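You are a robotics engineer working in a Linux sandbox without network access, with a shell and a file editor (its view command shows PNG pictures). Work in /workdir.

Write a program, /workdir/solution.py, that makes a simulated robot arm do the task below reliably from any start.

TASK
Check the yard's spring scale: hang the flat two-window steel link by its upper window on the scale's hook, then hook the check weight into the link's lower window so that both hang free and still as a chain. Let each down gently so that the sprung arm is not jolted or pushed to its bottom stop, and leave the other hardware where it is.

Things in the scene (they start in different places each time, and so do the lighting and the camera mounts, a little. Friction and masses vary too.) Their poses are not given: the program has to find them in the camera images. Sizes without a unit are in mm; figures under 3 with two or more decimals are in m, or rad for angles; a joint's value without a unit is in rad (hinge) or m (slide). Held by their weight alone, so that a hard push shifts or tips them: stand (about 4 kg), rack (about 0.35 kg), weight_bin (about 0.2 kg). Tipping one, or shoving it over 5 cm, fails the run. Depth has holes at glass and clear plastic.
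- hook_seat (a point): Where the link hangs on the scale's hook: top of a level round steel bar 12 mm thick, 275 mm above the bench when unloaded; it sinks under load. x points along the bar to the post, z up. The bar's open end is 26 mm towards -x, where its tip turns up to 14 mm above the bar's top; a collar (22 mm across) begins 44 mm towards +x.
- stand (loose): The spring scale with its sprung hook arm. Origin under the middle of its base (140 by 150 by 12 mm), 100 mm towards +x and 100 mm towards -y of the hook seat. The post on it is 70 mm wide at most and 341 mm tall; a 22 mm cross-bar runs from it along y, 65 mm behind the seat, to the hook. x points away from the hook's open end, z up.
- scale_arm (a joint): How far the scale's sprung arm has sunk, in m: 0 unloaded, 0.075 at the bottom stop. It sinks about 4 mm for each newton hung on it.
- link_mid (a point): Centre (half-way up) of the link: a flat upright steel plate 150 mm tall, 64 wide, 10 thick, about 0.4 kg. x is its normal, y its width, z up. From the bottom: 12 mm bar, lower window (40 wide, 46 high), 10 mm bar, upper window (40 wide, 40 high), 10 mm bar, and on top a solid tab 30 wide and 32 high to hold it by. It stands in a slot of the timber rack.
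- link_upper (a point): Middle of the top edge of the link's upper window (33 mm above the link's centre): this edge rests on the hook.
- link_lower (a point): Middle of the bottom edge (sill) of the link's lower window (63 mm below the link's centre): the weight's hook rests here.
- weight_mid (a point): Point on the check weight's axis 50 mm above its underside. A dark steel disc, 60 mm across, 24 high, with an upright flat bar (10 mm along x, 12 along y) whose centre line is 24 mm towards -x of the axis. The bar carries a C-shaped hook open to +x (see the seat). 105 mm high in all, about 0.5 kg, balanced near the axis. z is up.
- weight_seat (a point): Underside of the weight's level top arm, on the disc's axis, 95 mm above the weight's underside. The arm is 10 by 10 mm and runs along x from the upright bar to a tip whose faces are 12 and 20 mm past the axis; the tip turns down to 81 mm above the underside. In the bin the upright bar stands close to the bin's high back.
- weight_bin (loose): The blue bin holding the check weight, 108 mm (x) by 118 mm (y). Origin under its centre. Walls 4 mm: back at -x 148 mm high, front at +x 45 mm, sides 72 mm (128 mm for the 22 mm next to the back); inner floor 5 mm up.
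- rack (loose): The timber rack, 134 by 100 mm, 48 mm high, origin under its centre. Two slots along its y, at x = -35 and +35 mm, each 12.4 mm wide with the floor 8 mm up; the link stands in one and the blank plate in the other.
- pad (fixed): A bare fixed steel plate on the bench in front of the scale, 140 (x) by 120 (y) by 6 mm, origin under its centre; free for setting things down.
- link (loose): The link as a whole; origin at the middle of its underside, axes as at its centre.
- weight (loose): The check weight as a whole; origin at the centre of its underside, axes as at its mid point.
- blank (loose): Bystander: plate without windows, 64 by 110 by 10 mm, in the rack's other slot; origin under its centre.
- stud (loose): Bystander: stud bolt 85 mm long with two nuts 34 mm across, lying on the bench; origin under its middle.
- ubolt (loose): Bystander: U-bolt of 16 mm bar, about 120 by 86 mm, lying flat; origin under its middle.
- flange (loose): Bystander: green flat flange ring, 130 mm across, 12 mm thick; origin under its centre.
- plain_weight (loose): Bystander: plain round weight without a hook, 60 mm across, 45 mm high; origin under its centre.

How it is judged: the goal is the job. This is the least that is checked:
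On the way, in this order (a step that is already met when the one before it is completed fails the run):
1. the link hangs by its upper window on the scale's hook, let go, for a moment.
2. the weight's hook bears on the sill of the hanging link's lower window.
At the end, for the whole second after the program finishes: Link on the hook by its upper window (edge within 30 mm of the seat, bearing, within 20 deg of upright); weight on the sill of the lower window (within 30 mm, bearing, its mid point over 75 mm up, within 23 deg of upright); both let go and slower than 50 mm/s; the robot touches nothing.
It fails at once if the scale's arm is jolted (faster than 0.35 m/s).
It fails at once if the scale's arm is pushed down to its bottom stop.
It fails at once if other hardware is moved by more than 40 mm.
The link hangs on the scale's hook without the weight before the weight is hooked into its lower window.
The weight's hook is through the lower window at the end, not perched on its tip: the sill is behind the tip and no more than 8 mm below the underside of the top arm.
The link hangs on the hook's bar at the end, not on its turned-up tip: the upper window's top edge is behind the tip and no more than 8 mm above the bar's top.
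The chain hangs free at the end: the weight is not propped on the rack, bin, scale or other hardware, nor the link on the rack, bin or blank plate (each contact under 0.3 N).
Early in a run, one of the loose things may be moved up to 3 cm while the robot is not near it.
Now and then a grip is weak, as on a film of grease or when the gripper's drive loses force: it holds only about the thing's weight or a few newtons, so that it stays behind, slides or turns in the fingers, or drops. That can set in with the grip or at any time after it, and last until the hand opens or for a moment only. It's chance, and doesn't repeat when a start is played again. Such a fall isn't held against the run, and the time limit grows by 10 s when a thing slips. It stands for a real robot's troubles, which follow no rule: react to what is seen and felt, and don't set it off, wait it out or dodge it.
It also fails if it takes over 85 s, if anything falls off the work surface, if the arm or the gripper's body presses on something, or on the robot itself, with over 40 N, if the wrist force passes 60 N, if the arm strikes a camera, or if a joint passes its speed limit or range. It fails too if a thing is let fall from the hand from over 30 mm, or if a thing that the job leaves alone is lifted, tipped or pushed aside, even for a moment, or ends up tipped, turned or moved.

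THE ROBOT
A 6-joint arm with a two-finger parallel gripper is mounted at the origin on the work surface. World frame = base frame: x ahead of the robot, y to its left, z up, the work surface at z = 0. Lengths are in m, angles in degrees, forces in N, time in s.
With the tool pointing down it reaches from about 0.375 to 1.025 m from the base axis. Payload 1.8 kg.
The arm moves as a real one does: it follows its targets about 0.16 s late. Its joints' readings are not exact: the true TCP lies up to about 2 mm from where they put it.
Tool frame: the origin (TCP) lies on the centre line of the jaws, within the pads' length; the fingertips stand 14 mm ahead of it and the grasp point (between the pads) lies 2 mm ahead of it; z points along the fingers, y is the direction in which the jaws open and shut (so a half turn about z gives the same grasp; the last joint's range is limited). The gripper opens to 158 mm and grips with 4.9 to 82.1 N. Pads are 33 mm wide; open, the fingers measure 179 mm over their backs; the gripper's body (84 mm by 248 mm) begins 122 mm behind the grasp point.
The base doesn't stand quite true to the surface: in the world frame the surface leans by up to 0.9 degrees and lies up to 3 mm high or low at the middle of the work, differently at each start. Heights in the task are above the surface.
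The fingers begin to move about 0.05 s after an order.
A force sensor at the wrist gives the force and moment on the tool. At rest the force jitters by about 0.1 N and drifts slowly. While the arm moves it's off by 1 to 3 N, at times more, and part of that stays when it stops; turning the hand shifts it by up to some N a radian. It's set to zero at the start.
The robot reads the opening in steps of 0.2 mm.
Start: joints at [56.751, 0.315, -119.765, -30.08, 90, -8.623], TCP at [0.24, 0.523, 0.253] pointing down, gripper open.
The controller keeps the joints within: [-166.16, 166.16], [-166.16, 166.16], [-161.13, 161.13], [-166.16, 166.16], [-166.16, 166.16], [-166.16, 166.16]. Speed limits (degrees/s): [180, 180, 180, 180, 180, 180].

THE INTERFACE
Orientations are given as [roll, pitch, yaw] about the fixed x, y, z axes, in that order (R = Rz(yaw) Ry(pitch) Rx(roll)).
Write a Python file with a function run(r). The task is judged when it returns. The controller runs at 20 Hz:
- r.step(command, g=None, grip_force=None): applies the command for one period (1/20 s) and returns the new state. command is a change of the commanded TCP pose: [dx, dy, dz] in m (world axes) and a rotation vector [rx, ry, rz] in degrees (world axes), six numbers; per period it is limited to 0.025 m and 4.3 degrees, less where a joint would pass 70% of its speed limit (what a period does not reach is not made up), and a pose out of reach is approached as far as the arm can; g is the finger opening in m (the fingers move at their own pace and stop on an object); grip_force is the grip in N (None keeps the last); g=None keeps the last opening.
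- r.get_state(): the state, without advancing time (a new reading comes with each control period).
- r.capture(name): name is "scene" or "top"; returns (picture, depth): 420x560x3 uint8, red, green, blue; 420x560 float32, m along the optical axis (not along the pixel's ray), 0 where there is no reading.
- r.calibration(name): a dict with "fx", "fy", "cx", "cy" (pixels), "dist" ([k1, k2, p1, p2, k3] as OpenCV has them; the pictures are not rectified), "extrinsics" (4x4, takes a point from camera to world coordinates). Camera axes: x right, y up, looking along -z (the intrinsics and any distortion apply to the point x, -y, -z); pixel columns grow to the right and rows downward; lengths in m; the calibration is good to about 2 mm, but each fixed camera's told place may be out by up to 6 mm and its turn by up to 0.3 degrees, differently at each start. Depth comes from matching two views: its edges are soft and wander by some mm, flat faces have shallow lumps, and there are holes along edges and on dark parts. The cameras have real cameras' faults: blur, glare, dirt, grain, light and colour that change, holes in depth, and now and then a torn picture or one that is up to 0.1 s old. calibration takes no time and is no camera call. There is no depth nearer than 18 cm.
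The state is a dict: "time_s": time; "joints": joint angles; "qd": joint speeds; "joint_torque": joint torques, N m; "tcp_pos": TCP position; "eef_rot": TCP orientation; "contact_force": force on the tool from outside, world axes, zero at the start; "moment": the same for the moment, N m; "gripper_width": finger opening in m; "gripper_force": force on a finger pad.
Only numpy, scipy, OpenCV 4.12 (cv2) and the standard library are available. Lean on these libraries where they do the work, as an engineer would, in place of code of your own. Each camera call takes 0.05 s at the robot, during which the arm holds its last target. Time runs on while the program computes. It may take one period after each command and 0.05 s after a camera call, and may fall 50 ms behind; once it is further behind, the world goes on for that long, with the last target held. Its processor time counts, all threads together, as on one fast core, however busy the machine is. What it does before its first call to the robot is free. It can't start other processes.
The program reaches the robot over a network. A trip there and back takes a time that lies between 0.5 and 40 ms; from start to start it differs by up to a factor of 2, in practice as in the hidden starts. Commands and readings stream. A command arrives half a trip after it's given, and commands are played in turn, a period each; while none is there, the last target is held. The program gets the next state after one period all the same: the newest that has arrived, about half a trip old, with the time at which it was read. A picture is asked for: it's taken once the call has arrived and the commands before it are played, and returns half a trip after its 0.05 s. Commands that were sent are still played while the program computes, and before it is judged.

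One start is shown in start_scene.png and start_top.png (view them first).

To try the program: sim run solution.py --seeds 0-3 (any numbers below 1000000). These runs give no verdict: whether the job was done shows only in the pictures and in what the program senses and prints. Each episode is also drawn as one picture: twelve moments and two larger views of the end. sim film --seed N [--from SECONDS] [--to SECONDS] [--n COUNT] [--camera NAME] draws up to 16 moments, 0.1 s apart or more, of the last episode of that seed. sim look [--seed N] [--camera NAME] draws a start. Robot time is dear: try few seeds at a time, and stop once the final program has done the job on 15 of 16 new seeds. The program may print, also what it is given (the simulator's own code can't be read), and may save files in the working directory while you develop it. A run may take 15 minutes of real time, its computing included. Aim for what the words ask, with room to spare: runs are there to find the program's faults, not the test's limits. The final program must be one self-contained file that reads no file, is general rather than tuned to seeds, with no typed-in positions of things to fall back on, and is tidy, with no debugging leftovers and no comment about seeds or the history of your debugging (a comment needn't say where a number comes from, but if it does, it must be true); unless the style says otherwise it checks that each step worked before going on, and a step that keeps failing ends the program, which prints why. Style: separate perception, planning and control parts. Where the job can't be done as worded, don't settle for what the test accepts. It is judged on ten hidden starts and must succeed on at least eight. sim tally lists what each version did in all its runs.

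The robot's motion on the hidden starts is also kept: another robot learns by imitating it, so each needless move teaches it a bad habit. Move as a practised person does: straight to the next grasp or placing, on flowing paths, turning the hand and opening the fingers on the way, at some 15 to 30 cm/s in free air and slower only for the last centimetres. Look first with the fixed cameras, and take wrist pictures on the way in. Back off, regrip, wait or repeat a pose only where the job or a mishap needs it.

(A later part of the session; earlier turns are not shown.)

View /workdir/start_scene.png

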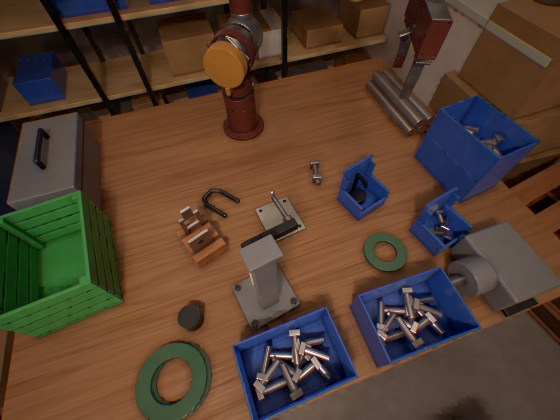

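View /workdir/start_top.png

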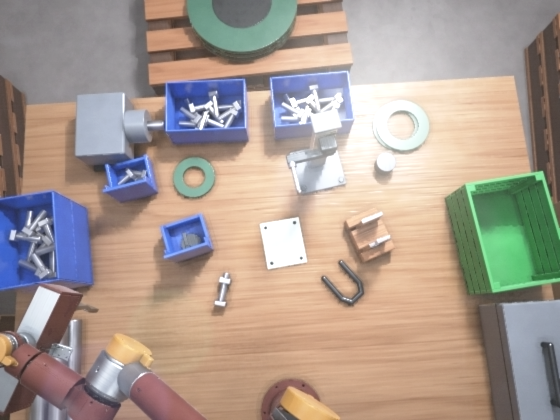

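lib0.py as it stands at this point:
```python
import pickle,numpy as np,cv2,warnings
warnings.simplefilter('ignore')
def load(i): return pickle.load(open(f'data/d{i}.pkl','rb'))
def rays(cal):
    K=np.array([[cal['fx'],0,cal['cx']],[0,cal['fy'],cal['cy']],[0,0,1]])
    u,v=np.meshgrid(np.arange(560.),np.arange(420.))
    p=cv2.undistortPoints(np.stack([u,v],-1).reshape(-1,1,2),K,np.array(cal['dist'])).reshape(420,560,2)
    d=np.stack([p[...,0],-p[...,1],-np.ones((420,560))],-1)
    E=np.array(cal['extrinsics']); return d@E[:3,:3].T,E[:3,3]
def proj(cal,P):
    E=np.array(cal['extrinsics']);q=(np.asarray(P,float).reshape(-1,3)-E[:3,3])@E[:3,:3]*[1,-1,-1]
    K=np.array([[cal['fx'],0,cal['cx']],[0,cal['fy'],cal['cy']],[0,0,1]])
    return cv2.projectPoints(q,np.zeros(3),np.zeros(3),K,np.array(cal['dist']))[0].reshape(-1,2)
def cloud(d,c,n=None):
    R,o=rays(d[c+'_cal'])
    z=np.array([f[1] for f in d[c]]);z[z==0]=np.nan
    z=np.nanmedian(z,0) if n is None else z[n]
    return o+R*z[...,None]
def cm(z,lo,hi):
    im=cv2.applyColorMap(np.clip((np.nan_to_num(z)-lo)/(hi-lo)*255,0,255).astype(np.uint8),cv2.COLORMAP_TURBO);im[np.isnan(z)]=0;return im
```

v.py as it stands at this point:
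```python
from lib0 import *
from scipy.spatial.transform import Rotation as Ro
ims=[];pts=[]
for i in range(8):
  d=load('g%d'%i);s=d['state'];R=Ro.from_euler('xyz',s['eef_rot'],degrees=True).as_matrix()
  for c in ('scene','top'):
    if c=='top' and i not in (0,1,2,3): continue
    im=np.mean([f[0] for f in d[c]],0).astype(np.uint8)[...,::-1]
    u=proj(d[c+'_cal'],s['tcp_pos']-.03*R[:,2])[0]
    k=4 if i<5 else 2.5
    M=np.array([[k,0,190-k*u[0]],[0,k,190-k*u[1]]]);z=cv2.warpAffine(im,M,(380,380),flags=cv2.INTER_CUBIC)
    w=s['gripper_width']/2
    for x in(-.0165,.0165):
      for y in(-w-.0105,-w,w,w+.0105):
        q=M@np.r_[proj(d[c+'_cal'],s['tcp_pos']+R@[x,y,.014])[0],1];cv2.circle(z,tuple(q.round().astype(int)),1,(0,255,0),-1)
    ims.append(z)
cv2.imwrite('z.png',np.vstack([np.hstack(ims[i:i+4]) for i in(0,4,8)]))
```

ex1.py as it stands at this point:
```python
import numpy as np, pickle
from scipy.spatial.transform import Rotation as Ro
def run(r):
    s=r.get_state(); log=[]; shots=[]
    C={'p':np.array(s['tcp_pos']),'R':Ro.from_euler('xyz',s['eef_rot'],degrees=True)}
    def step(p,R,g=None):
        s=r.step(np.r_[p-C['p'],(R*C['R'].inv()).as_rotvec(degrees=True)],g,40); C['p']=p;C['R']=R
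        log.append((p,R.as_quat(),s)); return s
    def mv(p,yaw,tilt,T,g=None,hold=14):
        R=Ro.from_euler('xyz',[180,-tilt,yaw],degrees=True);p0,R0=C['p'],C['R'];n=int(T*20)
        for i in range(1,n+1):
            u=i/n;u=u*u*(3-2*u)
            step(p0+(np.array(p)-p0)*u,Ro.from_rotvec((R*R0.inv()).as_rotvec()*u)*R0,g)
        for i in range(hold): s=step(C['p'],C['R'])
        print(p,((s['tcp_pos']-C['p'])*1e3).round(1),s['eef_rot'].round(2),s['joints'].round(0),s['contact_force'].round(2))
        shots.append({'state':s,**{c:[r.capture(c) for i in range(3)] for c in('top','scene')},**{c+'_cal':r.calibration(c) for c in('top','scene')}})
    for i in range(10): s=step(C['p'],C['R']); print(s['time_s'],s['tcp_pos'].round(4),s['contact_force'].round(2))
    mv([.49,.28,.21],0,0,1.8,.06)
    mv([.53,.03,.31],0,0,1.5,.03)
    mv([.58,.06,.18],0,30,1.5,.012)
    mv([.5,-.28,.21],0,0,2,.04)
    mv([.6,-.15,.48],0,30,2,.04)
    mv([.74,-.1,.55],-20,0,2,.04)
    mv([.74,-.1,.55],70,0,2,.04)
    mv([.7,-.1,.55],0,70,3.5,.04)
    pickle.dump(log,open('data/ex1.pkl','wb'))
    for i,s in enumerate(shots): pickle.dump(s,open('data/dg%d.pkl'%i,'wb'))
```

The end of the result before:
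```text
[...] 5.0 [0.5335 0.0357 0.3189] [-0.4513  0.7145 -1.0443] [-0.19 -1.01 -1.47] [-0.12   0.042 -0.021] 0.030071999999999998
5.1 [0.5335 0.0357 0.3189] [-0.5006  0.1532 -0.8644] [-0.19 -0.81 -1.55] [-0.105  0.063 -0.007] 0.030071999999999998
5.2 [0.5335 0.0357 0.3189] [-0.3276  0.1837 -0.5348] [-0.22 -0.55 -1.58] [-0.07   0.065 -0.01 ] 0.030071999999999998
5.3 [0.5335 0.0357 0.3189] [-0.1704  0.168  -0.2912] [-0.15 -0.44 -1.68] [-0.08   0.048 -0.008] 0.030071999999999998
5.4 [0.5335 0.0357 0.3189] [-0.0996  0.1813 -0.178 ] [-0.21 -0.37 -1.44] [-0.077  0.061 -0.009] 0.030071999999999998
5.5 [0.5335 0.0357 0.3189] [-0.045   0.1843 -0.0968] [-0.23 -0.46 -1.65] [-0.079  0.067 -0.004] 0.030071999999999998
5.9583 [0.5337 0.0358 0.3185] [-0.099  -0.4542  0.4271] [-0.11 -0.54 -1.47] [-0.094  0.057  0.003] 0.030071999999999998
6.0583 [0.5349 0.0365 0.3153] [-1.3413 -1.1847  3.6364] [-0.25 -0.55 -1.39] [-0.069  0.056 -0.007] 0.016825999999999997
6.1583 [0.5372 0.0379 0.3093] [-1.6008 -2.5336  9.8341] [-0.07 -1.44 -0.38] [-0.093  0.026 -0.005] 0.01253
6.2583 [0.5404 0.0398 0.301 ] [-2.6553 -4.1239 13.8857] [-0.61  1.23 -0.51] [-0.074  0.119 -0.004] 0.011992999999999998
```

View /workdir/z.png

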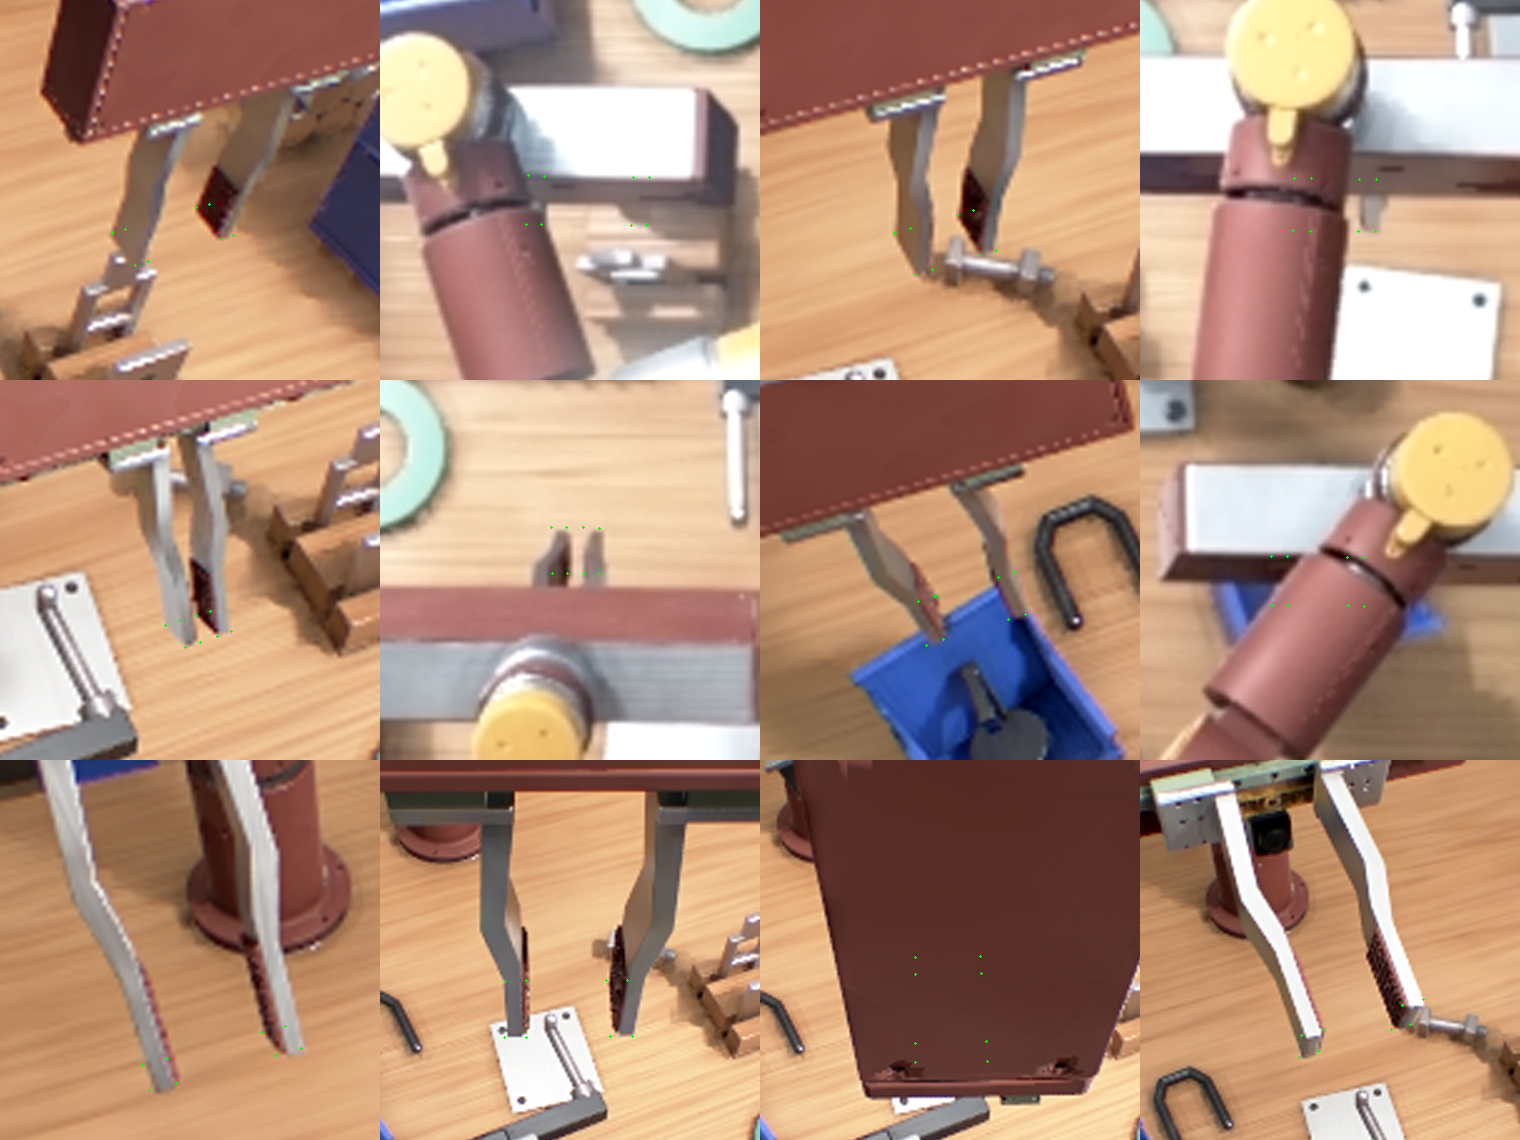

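```bash
cd /workdir; python3 - <<'E'
s=open('ex1.py').read()
a=s.index("    for i in range(10)");b=s.index("    pickle.dump(log")
s=s[:a]+"""    mv([.7,.1,.5],0,40,3.5,.05,hold=0)
    mv([.77,-.11,.6],-20,90,3,.05)
    mv([.77,-.11,.6],-20,90,1.5,.05,roll=50)
    mv([.77,-.11,.6],-20,90,1.5,.05,roll=90)
    mv([.77,-.11,.6],-20,90,1.,.0,roll=90)
"""+s[b:]
s=s.replace("hold=14)","hold=14,roll=0)").replace("yaw],degrees=True);","yaw],degrees=True)*Ro.from_euler('z',roll,degrees=True);").replace("dg%d","dh%d").replace("ex1.pkl","ex2.pkl").replace("        for i in range(hold)","        s=r.get_state()\n        for i in range(hold)")
open('ex2.py','w').write(s)
E
sim run ex2.py --seeds 4 | tail -7
cat > v.py <<'E'
from lib0 import *
from scipy.spatial.transform import Rotation as Ro
ims=[]
# rectify planes of the tool frame: 4 px per mm
for n,ax,val in (('h1','y',.012),('h2','x',.025),('h2','x',-.025),('h3','x',.033),('h3','x',-.033),('h4','x',0)):
    d=load(n);s=d['state'];R=Ro.from_euler('xyz',s['eef_rot'],degrees=True).as_matrix();c='scene'
    im=np.mean([f[0] for f in d[c]],0).astype(np.uint8)[...,::-1]
    cam=(np.array(d[c+'_cal']['extrinsics'])[:3,3]-s['tcp_pos'])@R;print(n,cam)
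    a,z=np.meshgrid(np.arange(-240,240)/4e3,np.arange(-520,120)/4e3)
    P=np.stack([a*0+val,a,z] if ax=='y' else [a,a*0+val,z],-1).reshape(-1,3)@R.T+s['tcp_pos']
    u=proj(d[c+'_cal'],P).reshape(640,480,2).astype(np.float32)
    o=cv2.remap(im,u[...,0],u[...,1],cv2.INTER_CUBIC)
    o[::40,::4]=(0,255,0);o[::4,::40]=(0,255,0);o[520]=(255,0,0);o[:,240]=(255,0,0)
    ims.append(o)
cv2.imwrite('z.png',np.vstack([np.hstack(ims[i:i+3]) for i in(0,3)]))
E
python3 v.py
```

View /workdir/z.png

```text
    [0.7, 0.1, 0.5] [-1.8  4.9  2.2] [179.67 -40.38   0.59] [   2.   -4. -116.  -63.   89.    1.] [ 0.19  0.55 -0.16]
    [0.77, -0.11, 0.6] [1.3 1.9 4.4] [ -1.2  -89.32 161.1 ] [ -11.   27. -110. -137.   81.   -0.] [ 0.42  0.5  -0.62]
    [0.77, -0.11, 0.6] [1.5 1.7 4.3] [ -89.51  -39.99 -110.92] [ -11.   26. -110. -137.   80.   50.] [ 0.31  0.43 -0.49]
    [0.77, -0.11, 0.6] [1.4 2.1 4.4] [-9.0100e+01  1.0000e-02 -1.1067e+02] [ -11.   26. -110. -136.   80.   90.] [ 0.51  0.67 -0.04]
    [0.77, -0.11, 0.6] [1.4 2.  4.3] [-9.0100e+01  1.0000e-02 -1.1067e+02] [ -11.   26. -110. -136.   80.   90.] [ 0.29  0.52 -0.  ]
seed 4 drawn, picture: /workdir/pics/film_11_4.png
1 run
h1 [ 0.22157605 -0.00130286  0.20866608]
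h2 [ 0.14062792 -0.17273324  0.20724692]
h2 [ 0.14062792 -0.17273324  0.20724692]
h3 [-0.00318342 -0.22441039  0.20559123]
h3 [-0.00318342 -0.22441039  0.20559123]
h4 [-0.00319803 -0.22447172  0.20558106]
```

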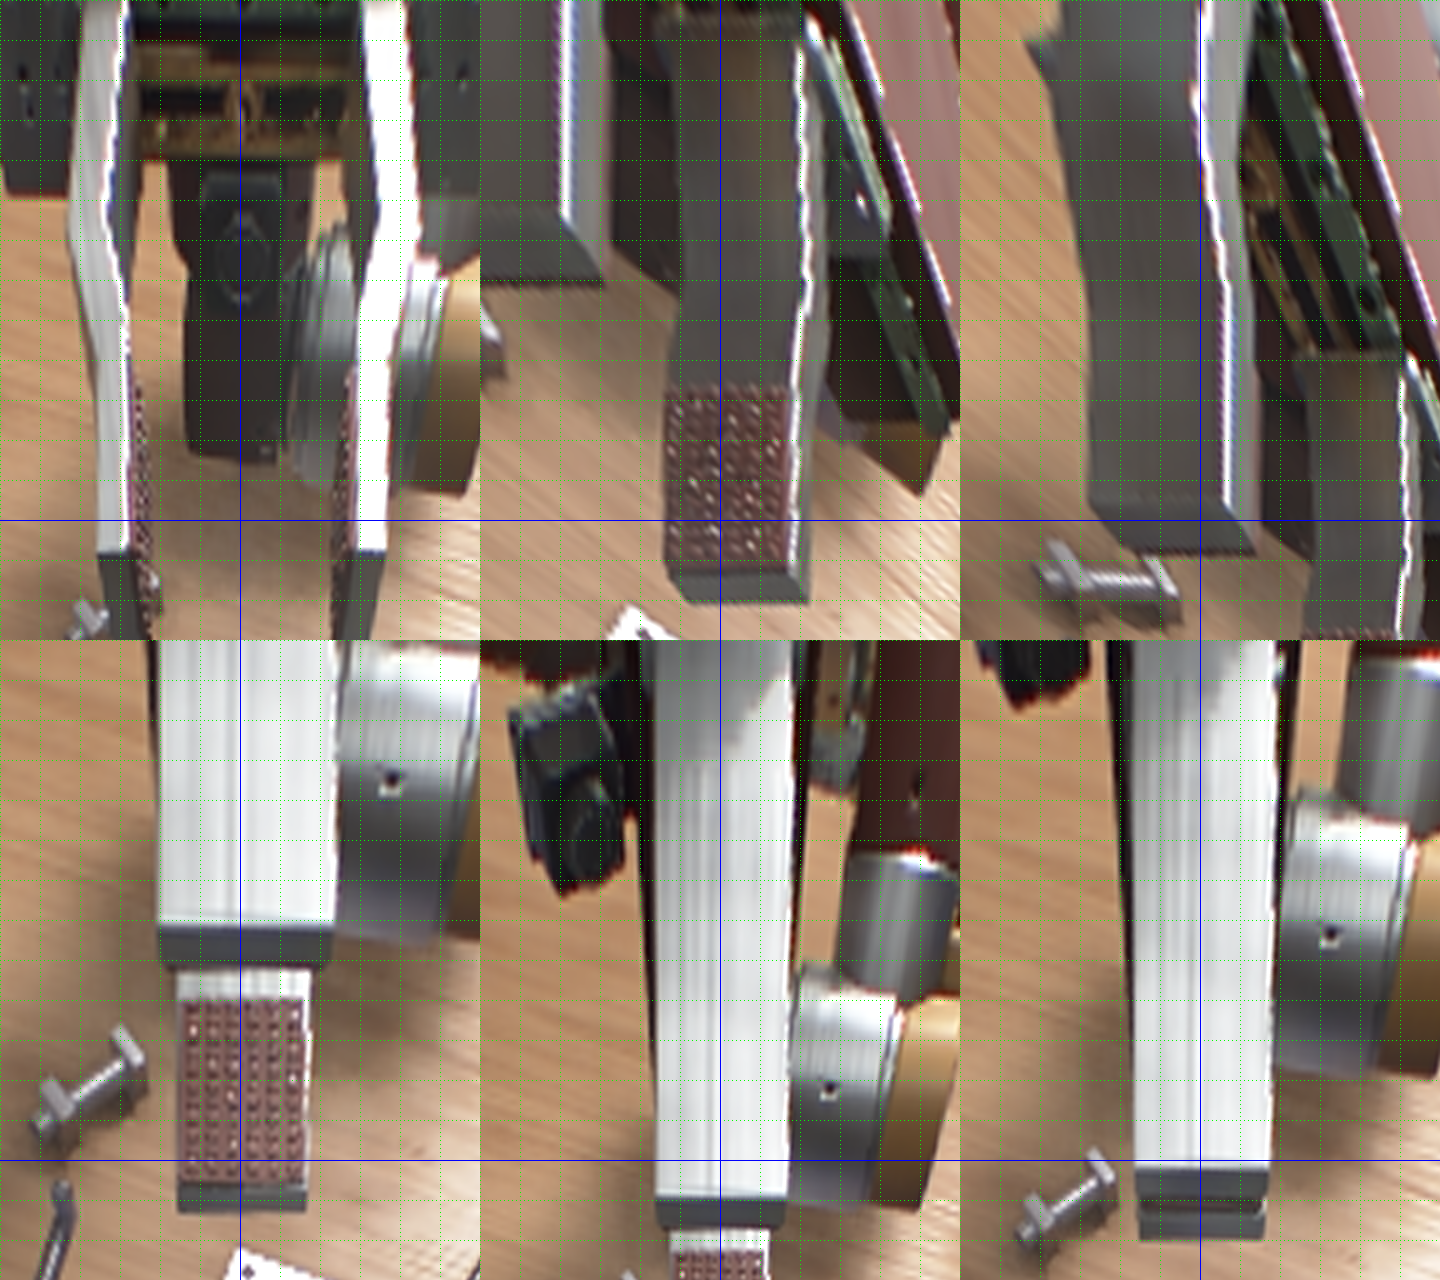

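```bash
cd /workdir; mkdir -p src; cat > src/a_geom.py <<'E'
"""Hang the link on the spring scale, then hook the check weight into the link.

The file has five parts: shapes, perception, planning, control, and the job
that ties them together.  Poses are 4x4 matrices in the bench frame (z = 0 on
the work surface), in metres and radians; shapes are written in millimetres.
"""
import cv2
import numpy as np
from scipy import ndimage
from scipy.spatial import ConvexHull
from scipy.spatial.transform import Rotation

cv2.setNumThreads(1)
MM = 1e-3
DEG = np.pi / 180
UP = np.array([0.0, 0.0, 1.0])


class Failure(Exception):
    """The job cannot go on."""


class Mishap(Exception):
    """A step went wrong, and may be tried again."""


def pose(x=0.0, y=0.0, z=0.0, roll=0.0, pitch=0.0, yaw=0.0):
    T = np.eye(4)
    T[:3, :3] = Rotation.from_euler("xyz", [roll, pitch, yaw]).as_matrix()
    T[:3, 3] = x, y, z
    return T


def inverse(T):
    return np.linalg.inv(T)


def apply(T, points):
    return np.asarray(points) @ T[:3, :3].T + T[:3, 3]


def shifted(T, offset):
    T = T.copy()
    T[:3, 3] += offset
    return T


def heading(T):
    """Yaw of a pose, taken from its y axis so that pitch does not matter."""
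    return np.arctan2(-T[0, 1], T[1, 1])


def lean(T):
    return np.arccos(np.clip(T[2, 2], -1, 1))


def turn_between(A, B):
    return Rotation.from_matrix(B[:3, :3] @ A[:3, :3].T).as_rotvec()


# ======================================================================
# Shapes
# ======================================================================

def box(x0, x1, y0, y1, z0, z1):
    return np.array([(x, y, z) for x in (x0, x1) for y in (y0, y1) for z in (z0, z1)]) * MM


def rod(start, end, radius):
    start, end = np.array(start, float), np.array(end, float)
    across = np.linalg.svd((end - start)[None])[2][1:]
    angle = np.arange(20) * np.pi / 10
    ring = radius * np.c_[np.cos(angle), np.sin(angle)] @ across
    return np.vstack([start + ring, end + ring]) * MM


class Shape:
    """A union of convex parts, with points sampled on its edges and faces."""

    def __init__(self, parts, spacing):
        hulls = [ConvexHull(part) for part in parts]
        self.corners = np.vstack(parts)
        self.planes = [np.unique(h.equations.round(7), axis=0) for h in hulls]
        edges, faces = [], []
        for k, hull in enumerate(hulls):
            for found, samples in ((edges, self._edges(hull, spacing * MM)),
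                                   (faces, self._faces(hull, 1.6 * spacing * MM))):
                found.append(samples[self.distance(samples[:, 0], skip=k) > 0.2 * MM])
        self.edges = np.vstack(edges)   # point, direction, the two faces' normals
        self.faces = np.vstack(faces)   # point, normal

    @staticmethod
    def _edges(hull, spacing):
        samples = []
        for i, triangle in enumerate(hull.simplices):
            for k, j in enumerate(hull.neighbors[i]):
                n, m = hull.equations[[i, j], :3]
                if j > i and n @ m < 0.999:
                    a, b = hull.points[np.delete(triangle, k)]
                    length = np.linalg.norm(b - a)
                    count = round(length / spacing)
                    samples += [(a + (b - a) * (s + 0.5) / count, (b - a) / length, n, m)
                                for s in range(count)]
        return np.array(samples).reshape(-1, 4, 3)

    @staticmethod
    def _faces(hull, spacing):
        corners = hull.points[hull.simplices]
        sides = corners[:, 1:] - corners[:, :1]
        area = np.cumsum(np.linalg.norm(np.cross(sides[:, 0], sides[:, 1]), axis=1)) / 2
        which = np.searchsorted(area, np.arange(spacing ** 2 / 2, area[-1], spacing ** 2))
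        share = (0.5 + np.outer(np.arange(len(which)), [0.7549, 0.5698])) % 1
        share = np.where(share.sum(1, keepdims=True) > 1, 1 - share, share)
        points = corners[which, 0] + np.einsum("nk,nkj->nj", share, sides[which])
        return np.stack([points, hull.equations[which, :3]], 1)

    def distance(self, points, skip=None):
        """Lower bound on each point's distance to the shape; negative inside."""
        nearest = np.full(len(points), np.inf)
        for k, planes in enumerate(self.planes):
            if k != skip:
                nearest = np.minimum(nearest, (planes[:, :3] @ points.T + planes[:, 3:]).max(0))
        return nearest

    def hides(self, eye, points):
        """Which points the shape hides from an eye."""
        rays = (points - eye).T
        hidden = np.zeros(len(points), bool)
        for planes in self.planes:
            slope = planes[:, :3] @ rays + 1e-12
            t = -(planes[:, :3] @ eye + planes[:, 3])[:, None] / slope
            enter = np.where(slope < 0, t, 0).max(0)
            leave = np.where(slope > 0, t, 1).min(0)
            hidden |= enter < np.minimum(leave, 0.998)
        return hidden


def hand_shape(opening):
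    """Both fingers in the tool frame, for an opening in metres."""
    profile = [(14, 3, 10.4), (-29, 3, 11.3), (-68, 8, 18), (-116, 4.4, 15.3)]  # z, inner, outer
    half, parts = opening / MM / 2, []
    for side in (-1, 1):
        parts.append(box(-15.5, 15.5, side * half, side * (half + 3), -31, 13.5))
        for ends in zip(profile, profile[1:]):
            parts.append(MM * np.array([(x, side * (half + y), z) for z, *ys in ends
                                        for y in ys for x in (-16.5, 16.5)]))
    return Shape(parts, 4)


PALM = Shape([box(-42, 42, -124, 124, -200, -116)], 30)
LINK = Shape([box(-5, 5, -32, -20, 0, 118), box(-5, 5, 20, 32, 0, 118),
              box(-5, 5, -20, 20, 0, 12), box(-5, 5, -20, 20, 58, 68),
              box(-5, 5, -20, 20, 108, 118), box(-5, 5, -15, 15, 118, 150)], 3)
WEIGHT = Shape([rod((0, 0, 0), (0, 0, 24), 30), box(-29, -19, -6, 6, 24, 105),
                box(-19, 20, -5, 5, 95, 105), box(12, 20, -5, 5, 81, 95)], 2.5)
RACK = Shape([box(-67, -41.2, -50, 50, 0, 48), box(-28.8, 28.8, -50, 50, 0, 48),
              box(41.2, 67, -50, 50, 0, 48)], 6)
BLANK = Shape([box(-5, 5, -32, 32, 0, 110)], 6)
BIN = Shape([box(-54, -50, -59, 59, 0, 148), box(50, 54, -55, 55, 0, 45),
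             box(-32, 54, 55, 59, 0, 72), box(-32, 54, -59, -55, 0, 72),
             box(-50, -32, 55, 59, 0, 128), box(-50, -32, -59, -55, 0, 128),
             box(-50, 50, -55, 55, 0, 5)], 7)
PAD = Shape([box(-70, 70, -60, 60, 0, 6)], 7)
STAND = Shape([box(-70, 70, -75, 75, 0, 12), box(-20, 20, -20, 20, 12, 333),
               box(-28, 28, -35, 35, 333, 341)], 7)
HOOK = Shape([rod((-26, 0, -6), (44, 0, -6), 6), rod((-20, 0, -6), (-20, 0, 14), 6),
              rod((44, 0, -6), (54, 0, -6), 11), box(54, 76, -111, 11, -17, 5)], 3)
E
cat > src/b_perc.py <<'E'


# ======================================================================
# Perception
# ======================================================================

class Camera:
    """A fixed camera; T takes its points (x right, y down, z ahead) to the bench frame."""

    def __init__(self, robot, name):
        cal = robot.calibration(name)
        self.robot, self.name = robot, name
        self.focal = float(cal["fx"]), float(cal["fy"])
        self.centre = float(cal["cx"]), float(cal["cy"])
        self.radial = float(cal["dist"][0]), float(cal["dist"][1])
        self.T = np.array(cal["extrinsics"]) @ np.diag([1.0, -1, -1, 1])

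    def _stretch(self, x, y):
        r2 = x * x + y * y
        return 1 + r2 * (self.radial[0] + r2 * self.radial[1])

    def project(self, poses, points):
        """Column, row and depth of a body's points, for one pose or a stack of poses."""
        M = (inverse(self.T) @ poses).astype(np.float32).reshape(-1, 4, 4)
        points = np.c_[points, np.ones(len(points))].T.astype(np.float32)
        x, y, z = (M[:, k] @ points for k in range(3))
        x, y = x / z, y / z
        stretch = self._stretch(x, y)
        return (x * stretch * self.focal[0] + self.centre[0],
                y * stretch * self.focal[1] + self.centre[1], z)

    def unproject(self, u, v, depth):
        x, y = (u - self.centre[0]) / self.focal[0], (v - self.centre[1]) / self.focal[1]
        scale = depth / self._stretch(x, y)
        return apply(self.T, np.stack([x * scale, y * scale, depth], -1))

    def look(self, frames=2):
        return View(self, [self.robot.capture(self.name) for _ in range(frames)])


class View:
    """A few frames of one camera, merged into colour, depth and edge strength."""

    def __init__(self, camera, frames):
        self.camera = camera
        self.colour = sum(f[0].astype(np.float32) for f in frames) / len(frames)
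        readings = sum((f[1] > 0).astype(np.float32) for f in frames)
        self.depth = sum(f[1] for f in frames) / np.maximum(readings, 1)
        self.depth[np.maximum.reduce([f[1] for f in frames]) - self.depth > 0.02] = 0
        shade = cv2.GaussianBlur(cv2.log(self.colour + 25), (0, 0), 0.5)
        shade = cv2.transform(shade, np.array([[.25, .5, .25], [.5, 0, -.5], [-.25, .5, -.25]]))
        gx = cv2.Scharr(shade, -1, 1, 0, scale=1 / 32)
        gy = cv2.Scharr(shade, -1, 0, 1, scale=1 / 32)
        self.tensor = [cv2.transform(a * b, np.ones((1, 3)))
                       for a, b in ((gx, gx), (gx, gy), (gy, gy))]

    def cloud(self, stride=1):
        """Points with a depth reading, and their colours."""
        v, u = np.nonzero(self.depth[::stride, ::stride])
        v, u = v * stride, u * stride
        return self.camera.unproject(u, v, self.depth[v, u]), self.colour[v, u]

    def depth_at(self, u, v):
        return cv2.remap(self.depth, u, v, cv2.INTER_NEAREST)

    def edge_at(self, u, v, nu, nv):
        """Strength, 0 to 1, of an edge whose normal in the picture is (nu, nv)."""
        xx, xy, yy = (cv2.remap(t, u, v, cv2.INTER_LINEAR) for t in self.tensor)
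        slope = np.sqrt(np.abs(xx * (nu * nu) + xy * (2 * nu * nv) + yy * (nv * nv)))
        return slope / (slope + 0.08)


class Match:
    """How well a shape near the pose T explains a view, by its edges and by its depth."""

    def __init__(self, view, shape, T, others=(), limit=400):
        self.view, camera = view, view.camera
        eye = apply(inverse(T), camera.T[:3, 3])

        def visible(samples):
            samples = samples[~shape.hides(eye, samples[:, 0])]
            for other, where in others:
                M = inverse(where) @ T
                samples = samples[~other.hides(apply(M, eye), apply(M, samples[:, 0]))]
            return samples[np.linspace(0, len(samples) - 1, min(limit, len(samples))).astype(int)]

        def facing(samples, k):
            ray = eye - samples[:, 0]
            return (ray * samples[:, k]).sum(1) / np.linalg.norm(ray, axis=1)

        def outline(edges):
            return facing(edges, 2) * facing(edges, 3) < 0

        crease = (shape.edges[:, 2] * shape.edges[:, 3]).sum(1) < 0.7
        edges = visible(shape.edges[outline(shape.edges) | crease & (facing(shape.edges, 2) > 0)])
        faces = visible(shape.faces[facing(shape.faces, 1) > 0.2])
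        self.seen = min(len(edges), len(faces)) >= 10
        if not self.seen:
            return
        self.edges, self.faces = edges[:, 0], faces[:, 0]
        self.edge_weight = np.where(outline(edges), 1, 0.5).astype(np.float32)
        self.face_weight = facing(faces, 1).astype(np.float32)
        u, v, _ = camera.project(T, self.edges)
        du, dv, _ = camera.project(T, self.edges + MM * edges[:, 1])
        length = np.hypot(du - u, dv - v) + 1e-6
        self.normal = (v - dv) / length, (du - u) / length
        self.edge_weight *= length[0]

    def edge_score(self, poses):
        u, v, _ = self.view.camera.project(poses, self.edges)
        return self.view.edge_at(u, v, *self.normal) @ self.edge_weight / self.edge_weight.sum()

    def depth_score(self, poses, tolerance=0.007):
        """1 where the surface is seen, 0 where it is hidden, negative where it is seen through."""
        u, v, z = self.view.camera.project(poses, self.faces)
        gap = (self.view.depth_at(u, v) - z) * (np.sqrt(self.face_weight) / float(tolerance))
        agree = 1 / (1 + gap * gap) - np.clip(gap - 2, 0, 2) / 4
        return agree @ self.face_weight / self.face_weight.sum()


def fit(views, shape, T, spread, others=(), pivot=(0, 0, 0), rounds=9, count=160, edges=1.0):
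    """Refine a pose by the cross-entropy method; returns the pose and its score.

    spread holds the uncertainty along (mm) and about (degrees) the shape's own
    axes through the pivot; a zero keeps that freedom fixed.
    """
    matches = [m for m in (Match(v, shape, T, others, 300 if edges else 120) for v in views) if m.seen]
    if not matches:
        return T, 0.0
    scale = np.array(spread) * np.repeat([MM, DEG], 3)

    def poses(steps):
        steps = steps * scale
        M = np.tile(np.eye(4), (len(steps), 1, 1))
        M[:, :3, :3] = Rotation.from_rotvec(steps[:, 3:]).as_matrix()
        M[:, :3, 3] = steps[:, :3] + pivot - M[:, :3, :3] @ pivot
        return T @ M

    def score(stack):
        if edges:
            return np.mean([0.3 * m.depth_score(stack) + m.edge_score(stack) for m in matches], 0)
        return np.mean([m.depth_score(stack, 0.01) for m in matches], 0)

    random = np.random.default_rng(0)
    mean, covariance = np.zeros(6), np.eye(6)
    for k in range(rounds):
        noise = random.standard_normal((count if k == 0 else count // 2, 6))
        steps = mean + np.vstack([noise, -noise]) @ np.linalg.cholesky(covariance).T
        merit = score(poses(steps)) - 0.002 * (steps[:, scale > 0] ** 2).sum(1)
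        best = steps[np.argsort(-merit)[:count // 8]]
        mean, covariance = best.mean(0), 0.8 * np.cov(best.T) + 0.2 * covariance
    result = poses(mean[None])
    return result[0], float(score(result)[0])


def level(views):
    """Make the cameras agree on the work surface; returns the bench frame in the robot's frame."""
    frames = []
    for view in views:
        points = view.cloud(4)[0]
        points = points[(np.hypot(points[:, 0], points[:, 1]) < 0.9) & (points[:, 0] > 0.3)]
        rows, plane = np.c_[points[:, :2], np.ones(len(points))], np.zeros(3)
        for band in (0.025, 0.012, 0.006, 0.004, 0.004):
            near = np.abs(rows @ plane - points[:, 2]) < band
            plane = np.linalg.lstsq(rows[near], points[near, 2], rcond=None)[0]
        frames.append(pose(z=plane[2], roll=plane[1], pitch=-plane[0]))
        view.camera.T = inverse(frames[-1]) @ view.camera.T
    bench = np.mean(frames, 0)
    bench[:3, :3] = Rotation.from_matrix(bench[:3, :3]).as_matrix()
    return bench


def clusters(points, least, cell=0.008):
    """Split points into groups that hang together when seen from above."""
    if not len(points):
        return []
    index = ((points[:, :2] - points[:, :2].min(0)) / cell).astype(int)
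    grid = np.zeros(index.max(0) + 1, bool)
    grid[tuple(index.T)] = True
    labels = ndimage.label(grid, np.ones((3, 3)))[0][tuple(index.T)]
    return [points[labels == k] for k in np.nonzero(np.bincount(labels) >= least)[0]]
E
cat > dev.py <<'E'
import pickle,glob,time
import numpy as np
np.set_printoptions(suppress=True,linewidth=170,precision=1)
for f in sorted(glob.glob('src/*.py')): exec(compile(open(f).read(),f,'exec'))
class Fake:
    def __init__(s,n): s.d=pickle.load(open(f'data/d{n}.pkl','rb'));s.i={'top':0,'scene':0}
    def calibration(s,c): return s.d[c+'_cal']
    def capture(s,c): s.i[c]+=1; return s.d[c][(s.i[c]-1)%len(s.d[c])]
def six(T): return np.r_[T[:3,3]*1e3,Rotation.from_matrix(T[:3,:3]).as_euler('xyz',degrees=True)]
def overlay(view,items,centre,k=4,size=380,draw=True):
    u,v,_=view.camera.project(np.eye(4),np.array([centre]));M=np.array([[k,0,size/2-k*u[0,0]],[0,k,size/2-k*v[0,0]]],float)
    z=cv2.warpAffine(view.colour[...,::-1].copy(),M,(size,size),flags=cv2.INTER_CUBIC)
    z=(255*np.clip(z/np.percentile(z,99),0,1)**.75).astype(np.uint8)
    for sh,T in items:
        m=Match(view,sh,T,[o for o in items if o[0] is not sh])
        if m.seen and draw:
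            u,v,_=view.camera.project(T,m.edges)
            for a,b in zip(u[0],v[0]):
                q=(M@[a,b,1]).round().astype(int)
                if 0<=q.min() and q.max()<size: z[q[1],q[0]]=(0,255,0);z[q[1]-1,q[0]]=(0,255,0)
    return z
def sheet(ims,n,name='z.png'):
    ims=ims+[ims[0]*0]*(-len(ims)%n);cv2.imwrite(name,np.vstack([np.hstack(ims[i:i+n]) for i in range(0,len(ims),n)]))
E
cat > t1.py <<'E'
from dev import *
ims=[];PP=[];out=[]
for n in range(8):
    r=Fake(n);V=[Camera(r,c).look(6) for c in('top','scene')];B=level(V);res=[]
    for v in V:
        P,_=v.cloud();P=P[(P[:,0]>.45)&(abs(P[:,1])<.3)]
        cap=max(clusters(P[abs(P[:,2]-.341)<.01],50),key=len);c=np.median(cap,0)
        Ts=np.array([pose(c[0],c[1],0,yaw=a*DEG)@pose(-.1-dx,.1,.275) for a in range(-40,40,2) for dx in (0,.01,.02,.03)])
        T=Ts[Match(v,HOOK,Ts[80]).depth_score(Ts).argmax()]
        t=time.process_time();T,s=fit([v],HOOK,T,[5,5,0,0,0,3]);t=time.process_time()-t
        S=T@pose(.1,-.1,-.275);res.append(S)
        print(n,six(T),round(s,2),round(t,3),apply(inverse(S),c)*1e3)
        PP.append(apply(inverse(S),P))
        if n in(1,2,3): ims.append(overlay(v,[(HOOK,T),(STAND,S)],apply(S,[-.03,.03,.22]),4.2,500))
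    out.append(res)
pickle.dump(out,open('data/stands.pkl','wb'))
P=np.vstack(PP);P=P[(abs(P[:,0]+.03)<.12)&(abs(P[:,1]-.02)<.12)&(P[:,2]>.13)]
for a,b,ra,rb in((0,1,-.15,-.1),(0,2,-.15,.11),(1,2,-.1,.11)):
    H=np.histogram2d(P[:,b],P[:,a],250,[[rb,rb+.25],[ra,ra+.25]])[0][::-1]
    z=cv2.resize(cv2.cvtColor(np.clip(np.log1p(H)*90,0,255).astype(np.uint8),cv2.COLOR_GRAY2BGR),(500,500));z[::20,::4]=(0,160,0);z[::4,::20]=(0,160,0);z[::100]=(0,0,255);z[:,::100]=(0,0,255);ims.append(z)
sheet(ims,3)
E
OMP_NUM_THREADS=1 python3 t1.py
```

View /workdir/z.png

```text
0 [654.9  -3.8 275.    0.    0.  -14.9] 0.64 0.012 [ 17.3  -0.5 339.1]
0 [652.4  -5.9 275.    0.    0.  -13.8] 0.64 0.011 [ 22.9  -0.7 340. ]
1 [598.4  33.8 275.    0.    0.   12.2] 0.72 0.011 [ 18.    3.9 339.4]
1 [603.9  23.8 275.    0.    0.   13.5] 0.66 0.01 [ 21.1  -2.7 340.3]
2 [635.9  -3.5 275.    0.    0.  -11.6] 0.73 0.011 [ 13.7   0.6 339.7]
2 [627.   -1.5 275.    0.    0.  -11.1] 0.78 0.011 [ 22.7  -2.  341. ]
3 [599.  -35.  275.    0.    0.    1.3] 0.72 0.012 [ 16.    3.6 339.2]
3 [600.  -33.7 275.    0.    0.    2.2] 0.72 0.01 [ 22.7  -1.1 339.8]
4 [608.2  59.2 275.    0.    0.   -5.1] 0.67 0.012 [ 18.6   3.7 338.2]
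4 [613.7  53.2 275.    0.    0.   -2.1] 0.62 0.01 [ 20.9  -2.4 339.5]
5 [645.1  43.5 275.    0.    0.   -6. ] 0.67 0.01 [ 15.4   1.3 341. ]
5 [642.8  41.1 275.    0.    0.   -7.1] 0.69 0.01 [ 24.9   0.3 340.6]
6 [631.3 -11.8 275.    0.    0.   -4.5] 0.69 0.01 [ 14.4   2.5 339.3]
6 [629.4 -13.4 275.    0.    0.   -2.6] 0.61 0.01 [ 20.7  -2.6 339.1]
7 [643.2  55.2 275.    0.    0.   -7.6] 0.72 0.01 [ 15.4   2.2 339.6]
7 [635.8  58.2 275.    0.    0.   -8. ] 0.59 0.01 [ 22.1  -1.3 340.4]
```

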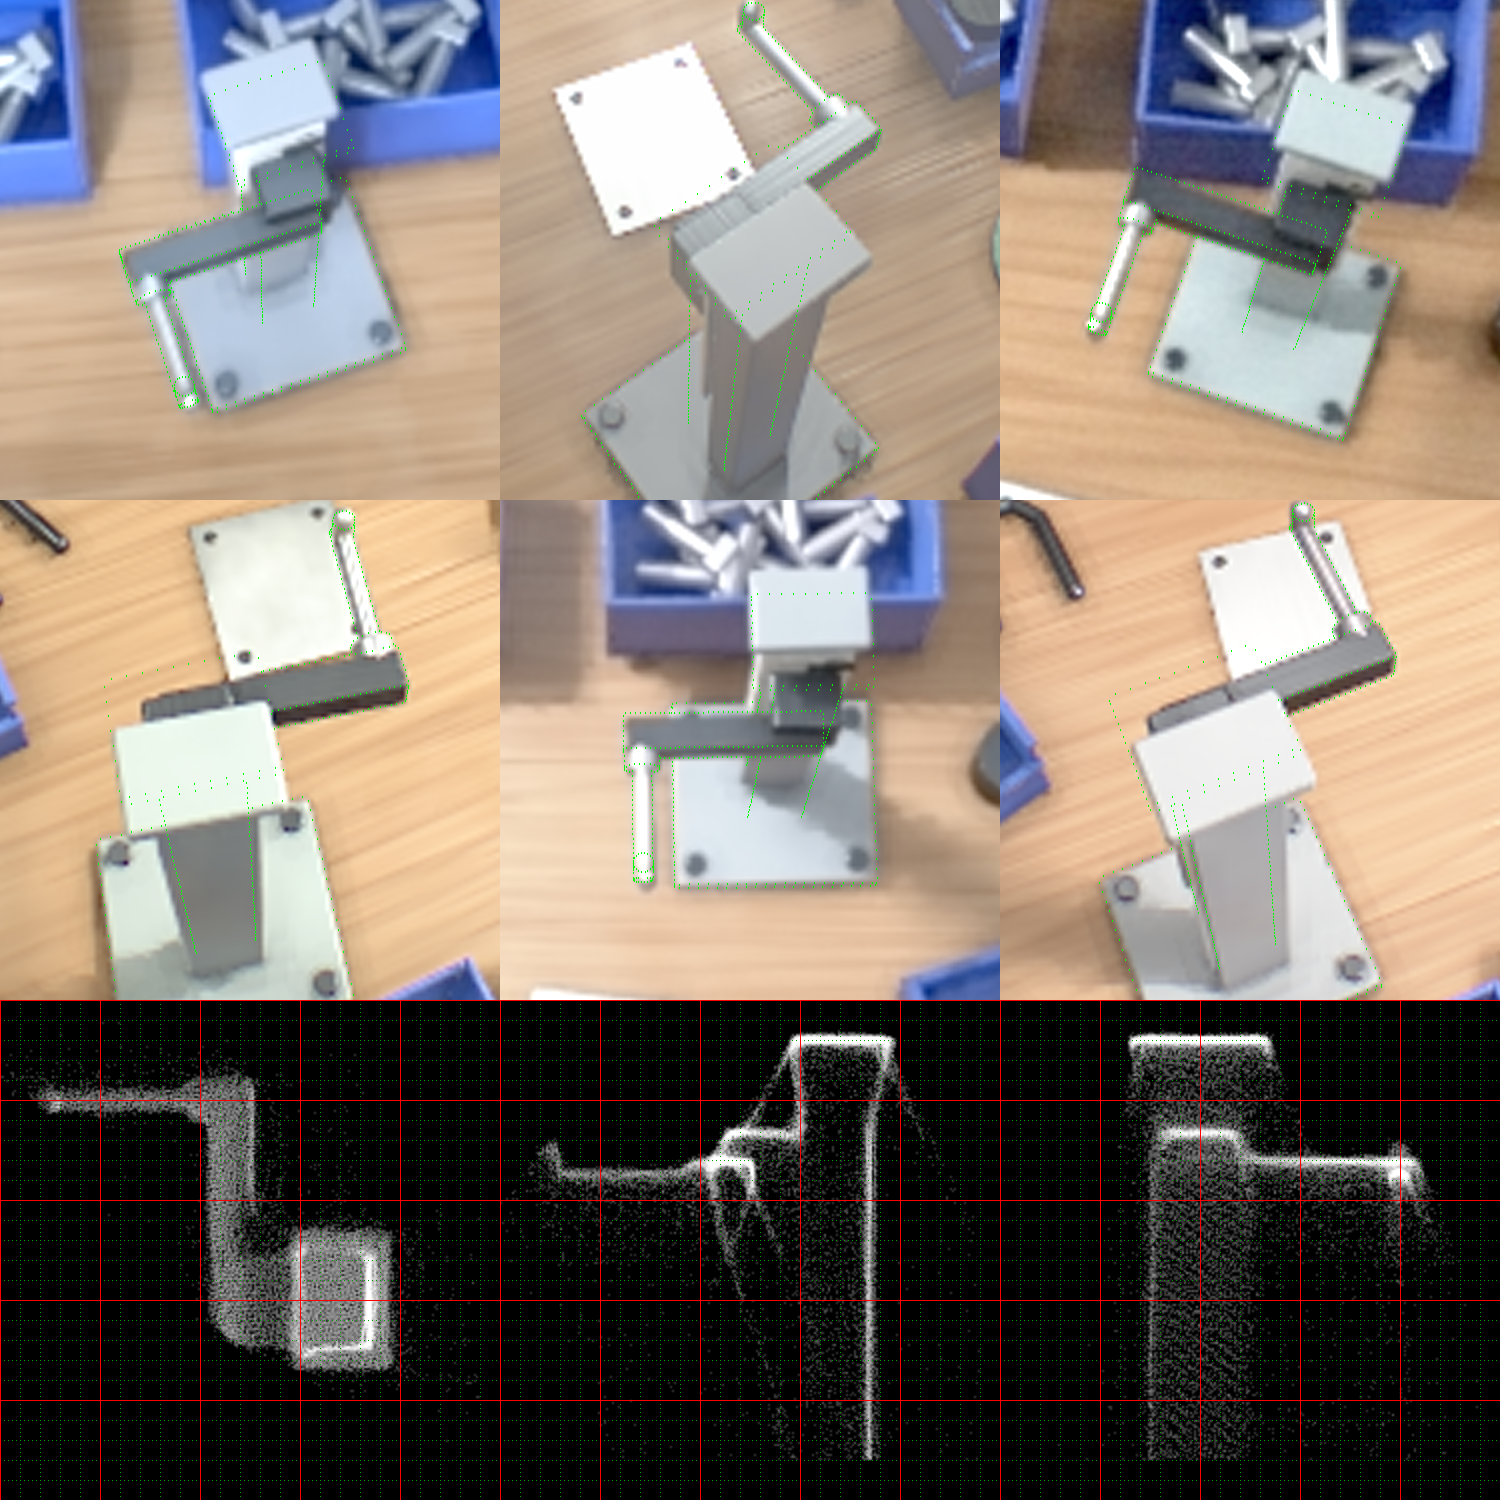

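```bash
cd /workdir; cat > t2.py <<'E'
from dev import *
S=pickle.load(open('data/stands.pkl','rb'));VV=[];TT=[]
for n in range(8):
    r=Fake(n);V=[Camera(r,c).look(6) for c in('top','scene')];level(V);VV+=V;TT+=[s@pose(-.1,.1,.275) for s in S[n]]
p=dict(c0=95,c1=145,cw=35,cz=335,p0=104,p1=136,pw=25,k0=64,kw=20,kz=19,tx=-26,tr=6,tz=12,by=11,be=-111,bz=5,b0=54,b1=76)
def mk(p):
    g=type('o',(),p)
    return Shape([box(30,170,-175,-25,-275,-263),box(g.p0,g.p1,-100-g.pw,-100+g.pw,-263,g.cz-275),box(g.c0,g.c1,-100-g.cw,-100+g.cw,g.cz-275,66),box(g.k0,g.p0,-100-g.kw,-100+g.kw,-31,g.kz),
      rod((g.tx,0,-6),(44,0,-6),6),rod((g.tx,0,-9),(g.tx,0,g.tz),g.tr),rod((44,0,-6),(g.b0,0,-6),11),box(g.b0,g.b1,g.be,g.by,g.bz-22,g.bz)],3)
def sc(p):
    sh=mk(p);o=[]
    for v,T in zip(VV,TT):
        m=Match(v,sh,T,limit=3000);o.append(m.edge_score(T)+.3*m.depth_score(T))
    return np.mean(o)
for it in range(3):
    sh=mk(p)
    R=[fit([v],sh,T,[2,2,0,0,0,1],pivot=(.08,-.07,0)) for v,T in zip(VV,TT)];TT=[a[0] for a in R]
    best=sc(p)
    for k in p:
        for d in (1,-1):
            while True:
                q={**p,k:p[k]+d};s=sc(q)
                if s>best+1e-4: best=s;p=q
                else: break
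    print(best,p,flush=True)
for v,T in zip(VV,TT):
    m=Match(v,sh,T,limit=3000);u,w,z=v.camera.project(T,m.faces);g=(v.depth_at(u,w)-z)[0]*1e3
    print(six(T),six(fit([v],sh,T,[2,2,2,0,0,1],pivot=(.08,-.07,0))[0])-six(T),np.median(g[m.faces[:,2]>.065]).round(1),np.median(g[m.faces[:,2]<-.26]).round(1))
sh=mk(p)
sheet([overlay(v,[(sh,T)],apply(T,[.05,-.05,0]),5,500) for v,T in list(zip(VV,TT))[8:14]],3)
E
time OMP_NUM_THREADS=1 python3 t2.py
```

View /workdir/z.png

```text
0.84545887 {'c0': 96, 'c1': 144, 'cw': 34, 'cz': 335, 'p0': 104, 'p1': 135, 'pw': 25, 'k0': 63, 'kw': 21, 'kz': 17, 'tx': -26, 'tr': 4, 'tz': 11, 'by': 10, 'be': -112, 'bz': 4, 'b0': 55, 'b1': 75}
0.8474057 {'c0': 96, 'c1': 144, 'cw': 34, 'cz': 336, 'p0': 103, 'p1': 135, 'pw': 25, 'k0': 62, 'kw': 21, 'kz': 17, 'tx': -26, 'tr': 4, 'tz': 11, 'by': 10, 'be': -112, 'bz': 4, 'b0': 55, 'b1': 75}
0.8478265 {'c0': 96, 'c1': 144, 'cw': 34, 'cz': 336, 'p0': 103, 'p1': 135, 'pw': 25, 'k0': 62, 'kw': 21, 'kz': 17, 'tx': -26, 'tr': 4, 'tz': 11, 'by': 10, 'be': -112, 'bz': 4, 'b0': 55, 'b1': 75}
[653.5  -4.  275.    0.    0.  -14.8] [ 0.4  0.1 -1.1  0.   0.  -0. ] 2.4 1.2
[652.8  -4.8 275.    0.    0.  -14.1] [-0.3 -0.3 -0.3  0.   0.   0.1] 1.0 -0.4
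[597.9  34.  275.    0.    0.   12. ] [ 0.4  0.  -0.5  0.   0.  -0. ] 1.8 -0.2
[603.5  24.9 275.    0.    0.   13.1] [-0.4 -0.4 -0.4  0.   0.   0.1] 0.6 0.0
[636.3  -2.9 275.    0.    0.  -12. ] [ 0.2  0.  -0.5  0.   0.  -0. ] 1.6 0.0
[627.   -0.9 275.    0.    0.  -11.6] [ 0.4  0.4 -0.1  0.   0.   0. ] -0.2 -0.1
[598.3 -35.1 275.    0.    0.    2.2] [ 0.4  0.2 -1.   0.   0.  -0.1] 2.1 0.1
[599.1 -33.1 275.    0.    0.    2.6] [-0.5 -0.1 -0.5  0.   0.   0.2] 1.1 0.2
[607.7  58.7 275.    0.    0.   -3.8] [ 0.1  0.1 -0.5  0.   0.  -0.1] 3.1 0.4
[613.1  54.8 275.    0.    0.   -3. ] [-0.3  0.2 -1.   0.   0.   0. ] 1.6 0.2
[645.4  44.1 275.    0.    0.   -6.3] [ 0.1  0.1 -0.4  0.   0.  -0. ] -0.0 0.5
[642.6  42.  275.    0.    0.   -5.9] [-0.3 -0.3 -0.4  0.   0.   0.1] 0.3 -0.1
[630.1 -11.3 275.    0.    0.   -4.1] [ 0.4 -0.1 -0.5  0.   0.  -0.2] 1.6 -0.3
[629.5 -11.9 275.    0.    0.   -3.5] [ 0.2  0.  -0.4  0.   0.  -0.1] 2.0 -0.3
[643.3  55.5 275.    0.    0.   -7.6] [ 0.2  0.2 -0.6  0.   0.  -0. ] 1.7 -0.2
[635.4  59.7 275.    0.    0.   -7.9] [-0.5 -0.4 -0.2  0.   0.   0.2] 0.6 -0.0

real	0m10.837s
user	0m9.798s
sys	0m0.568s
```

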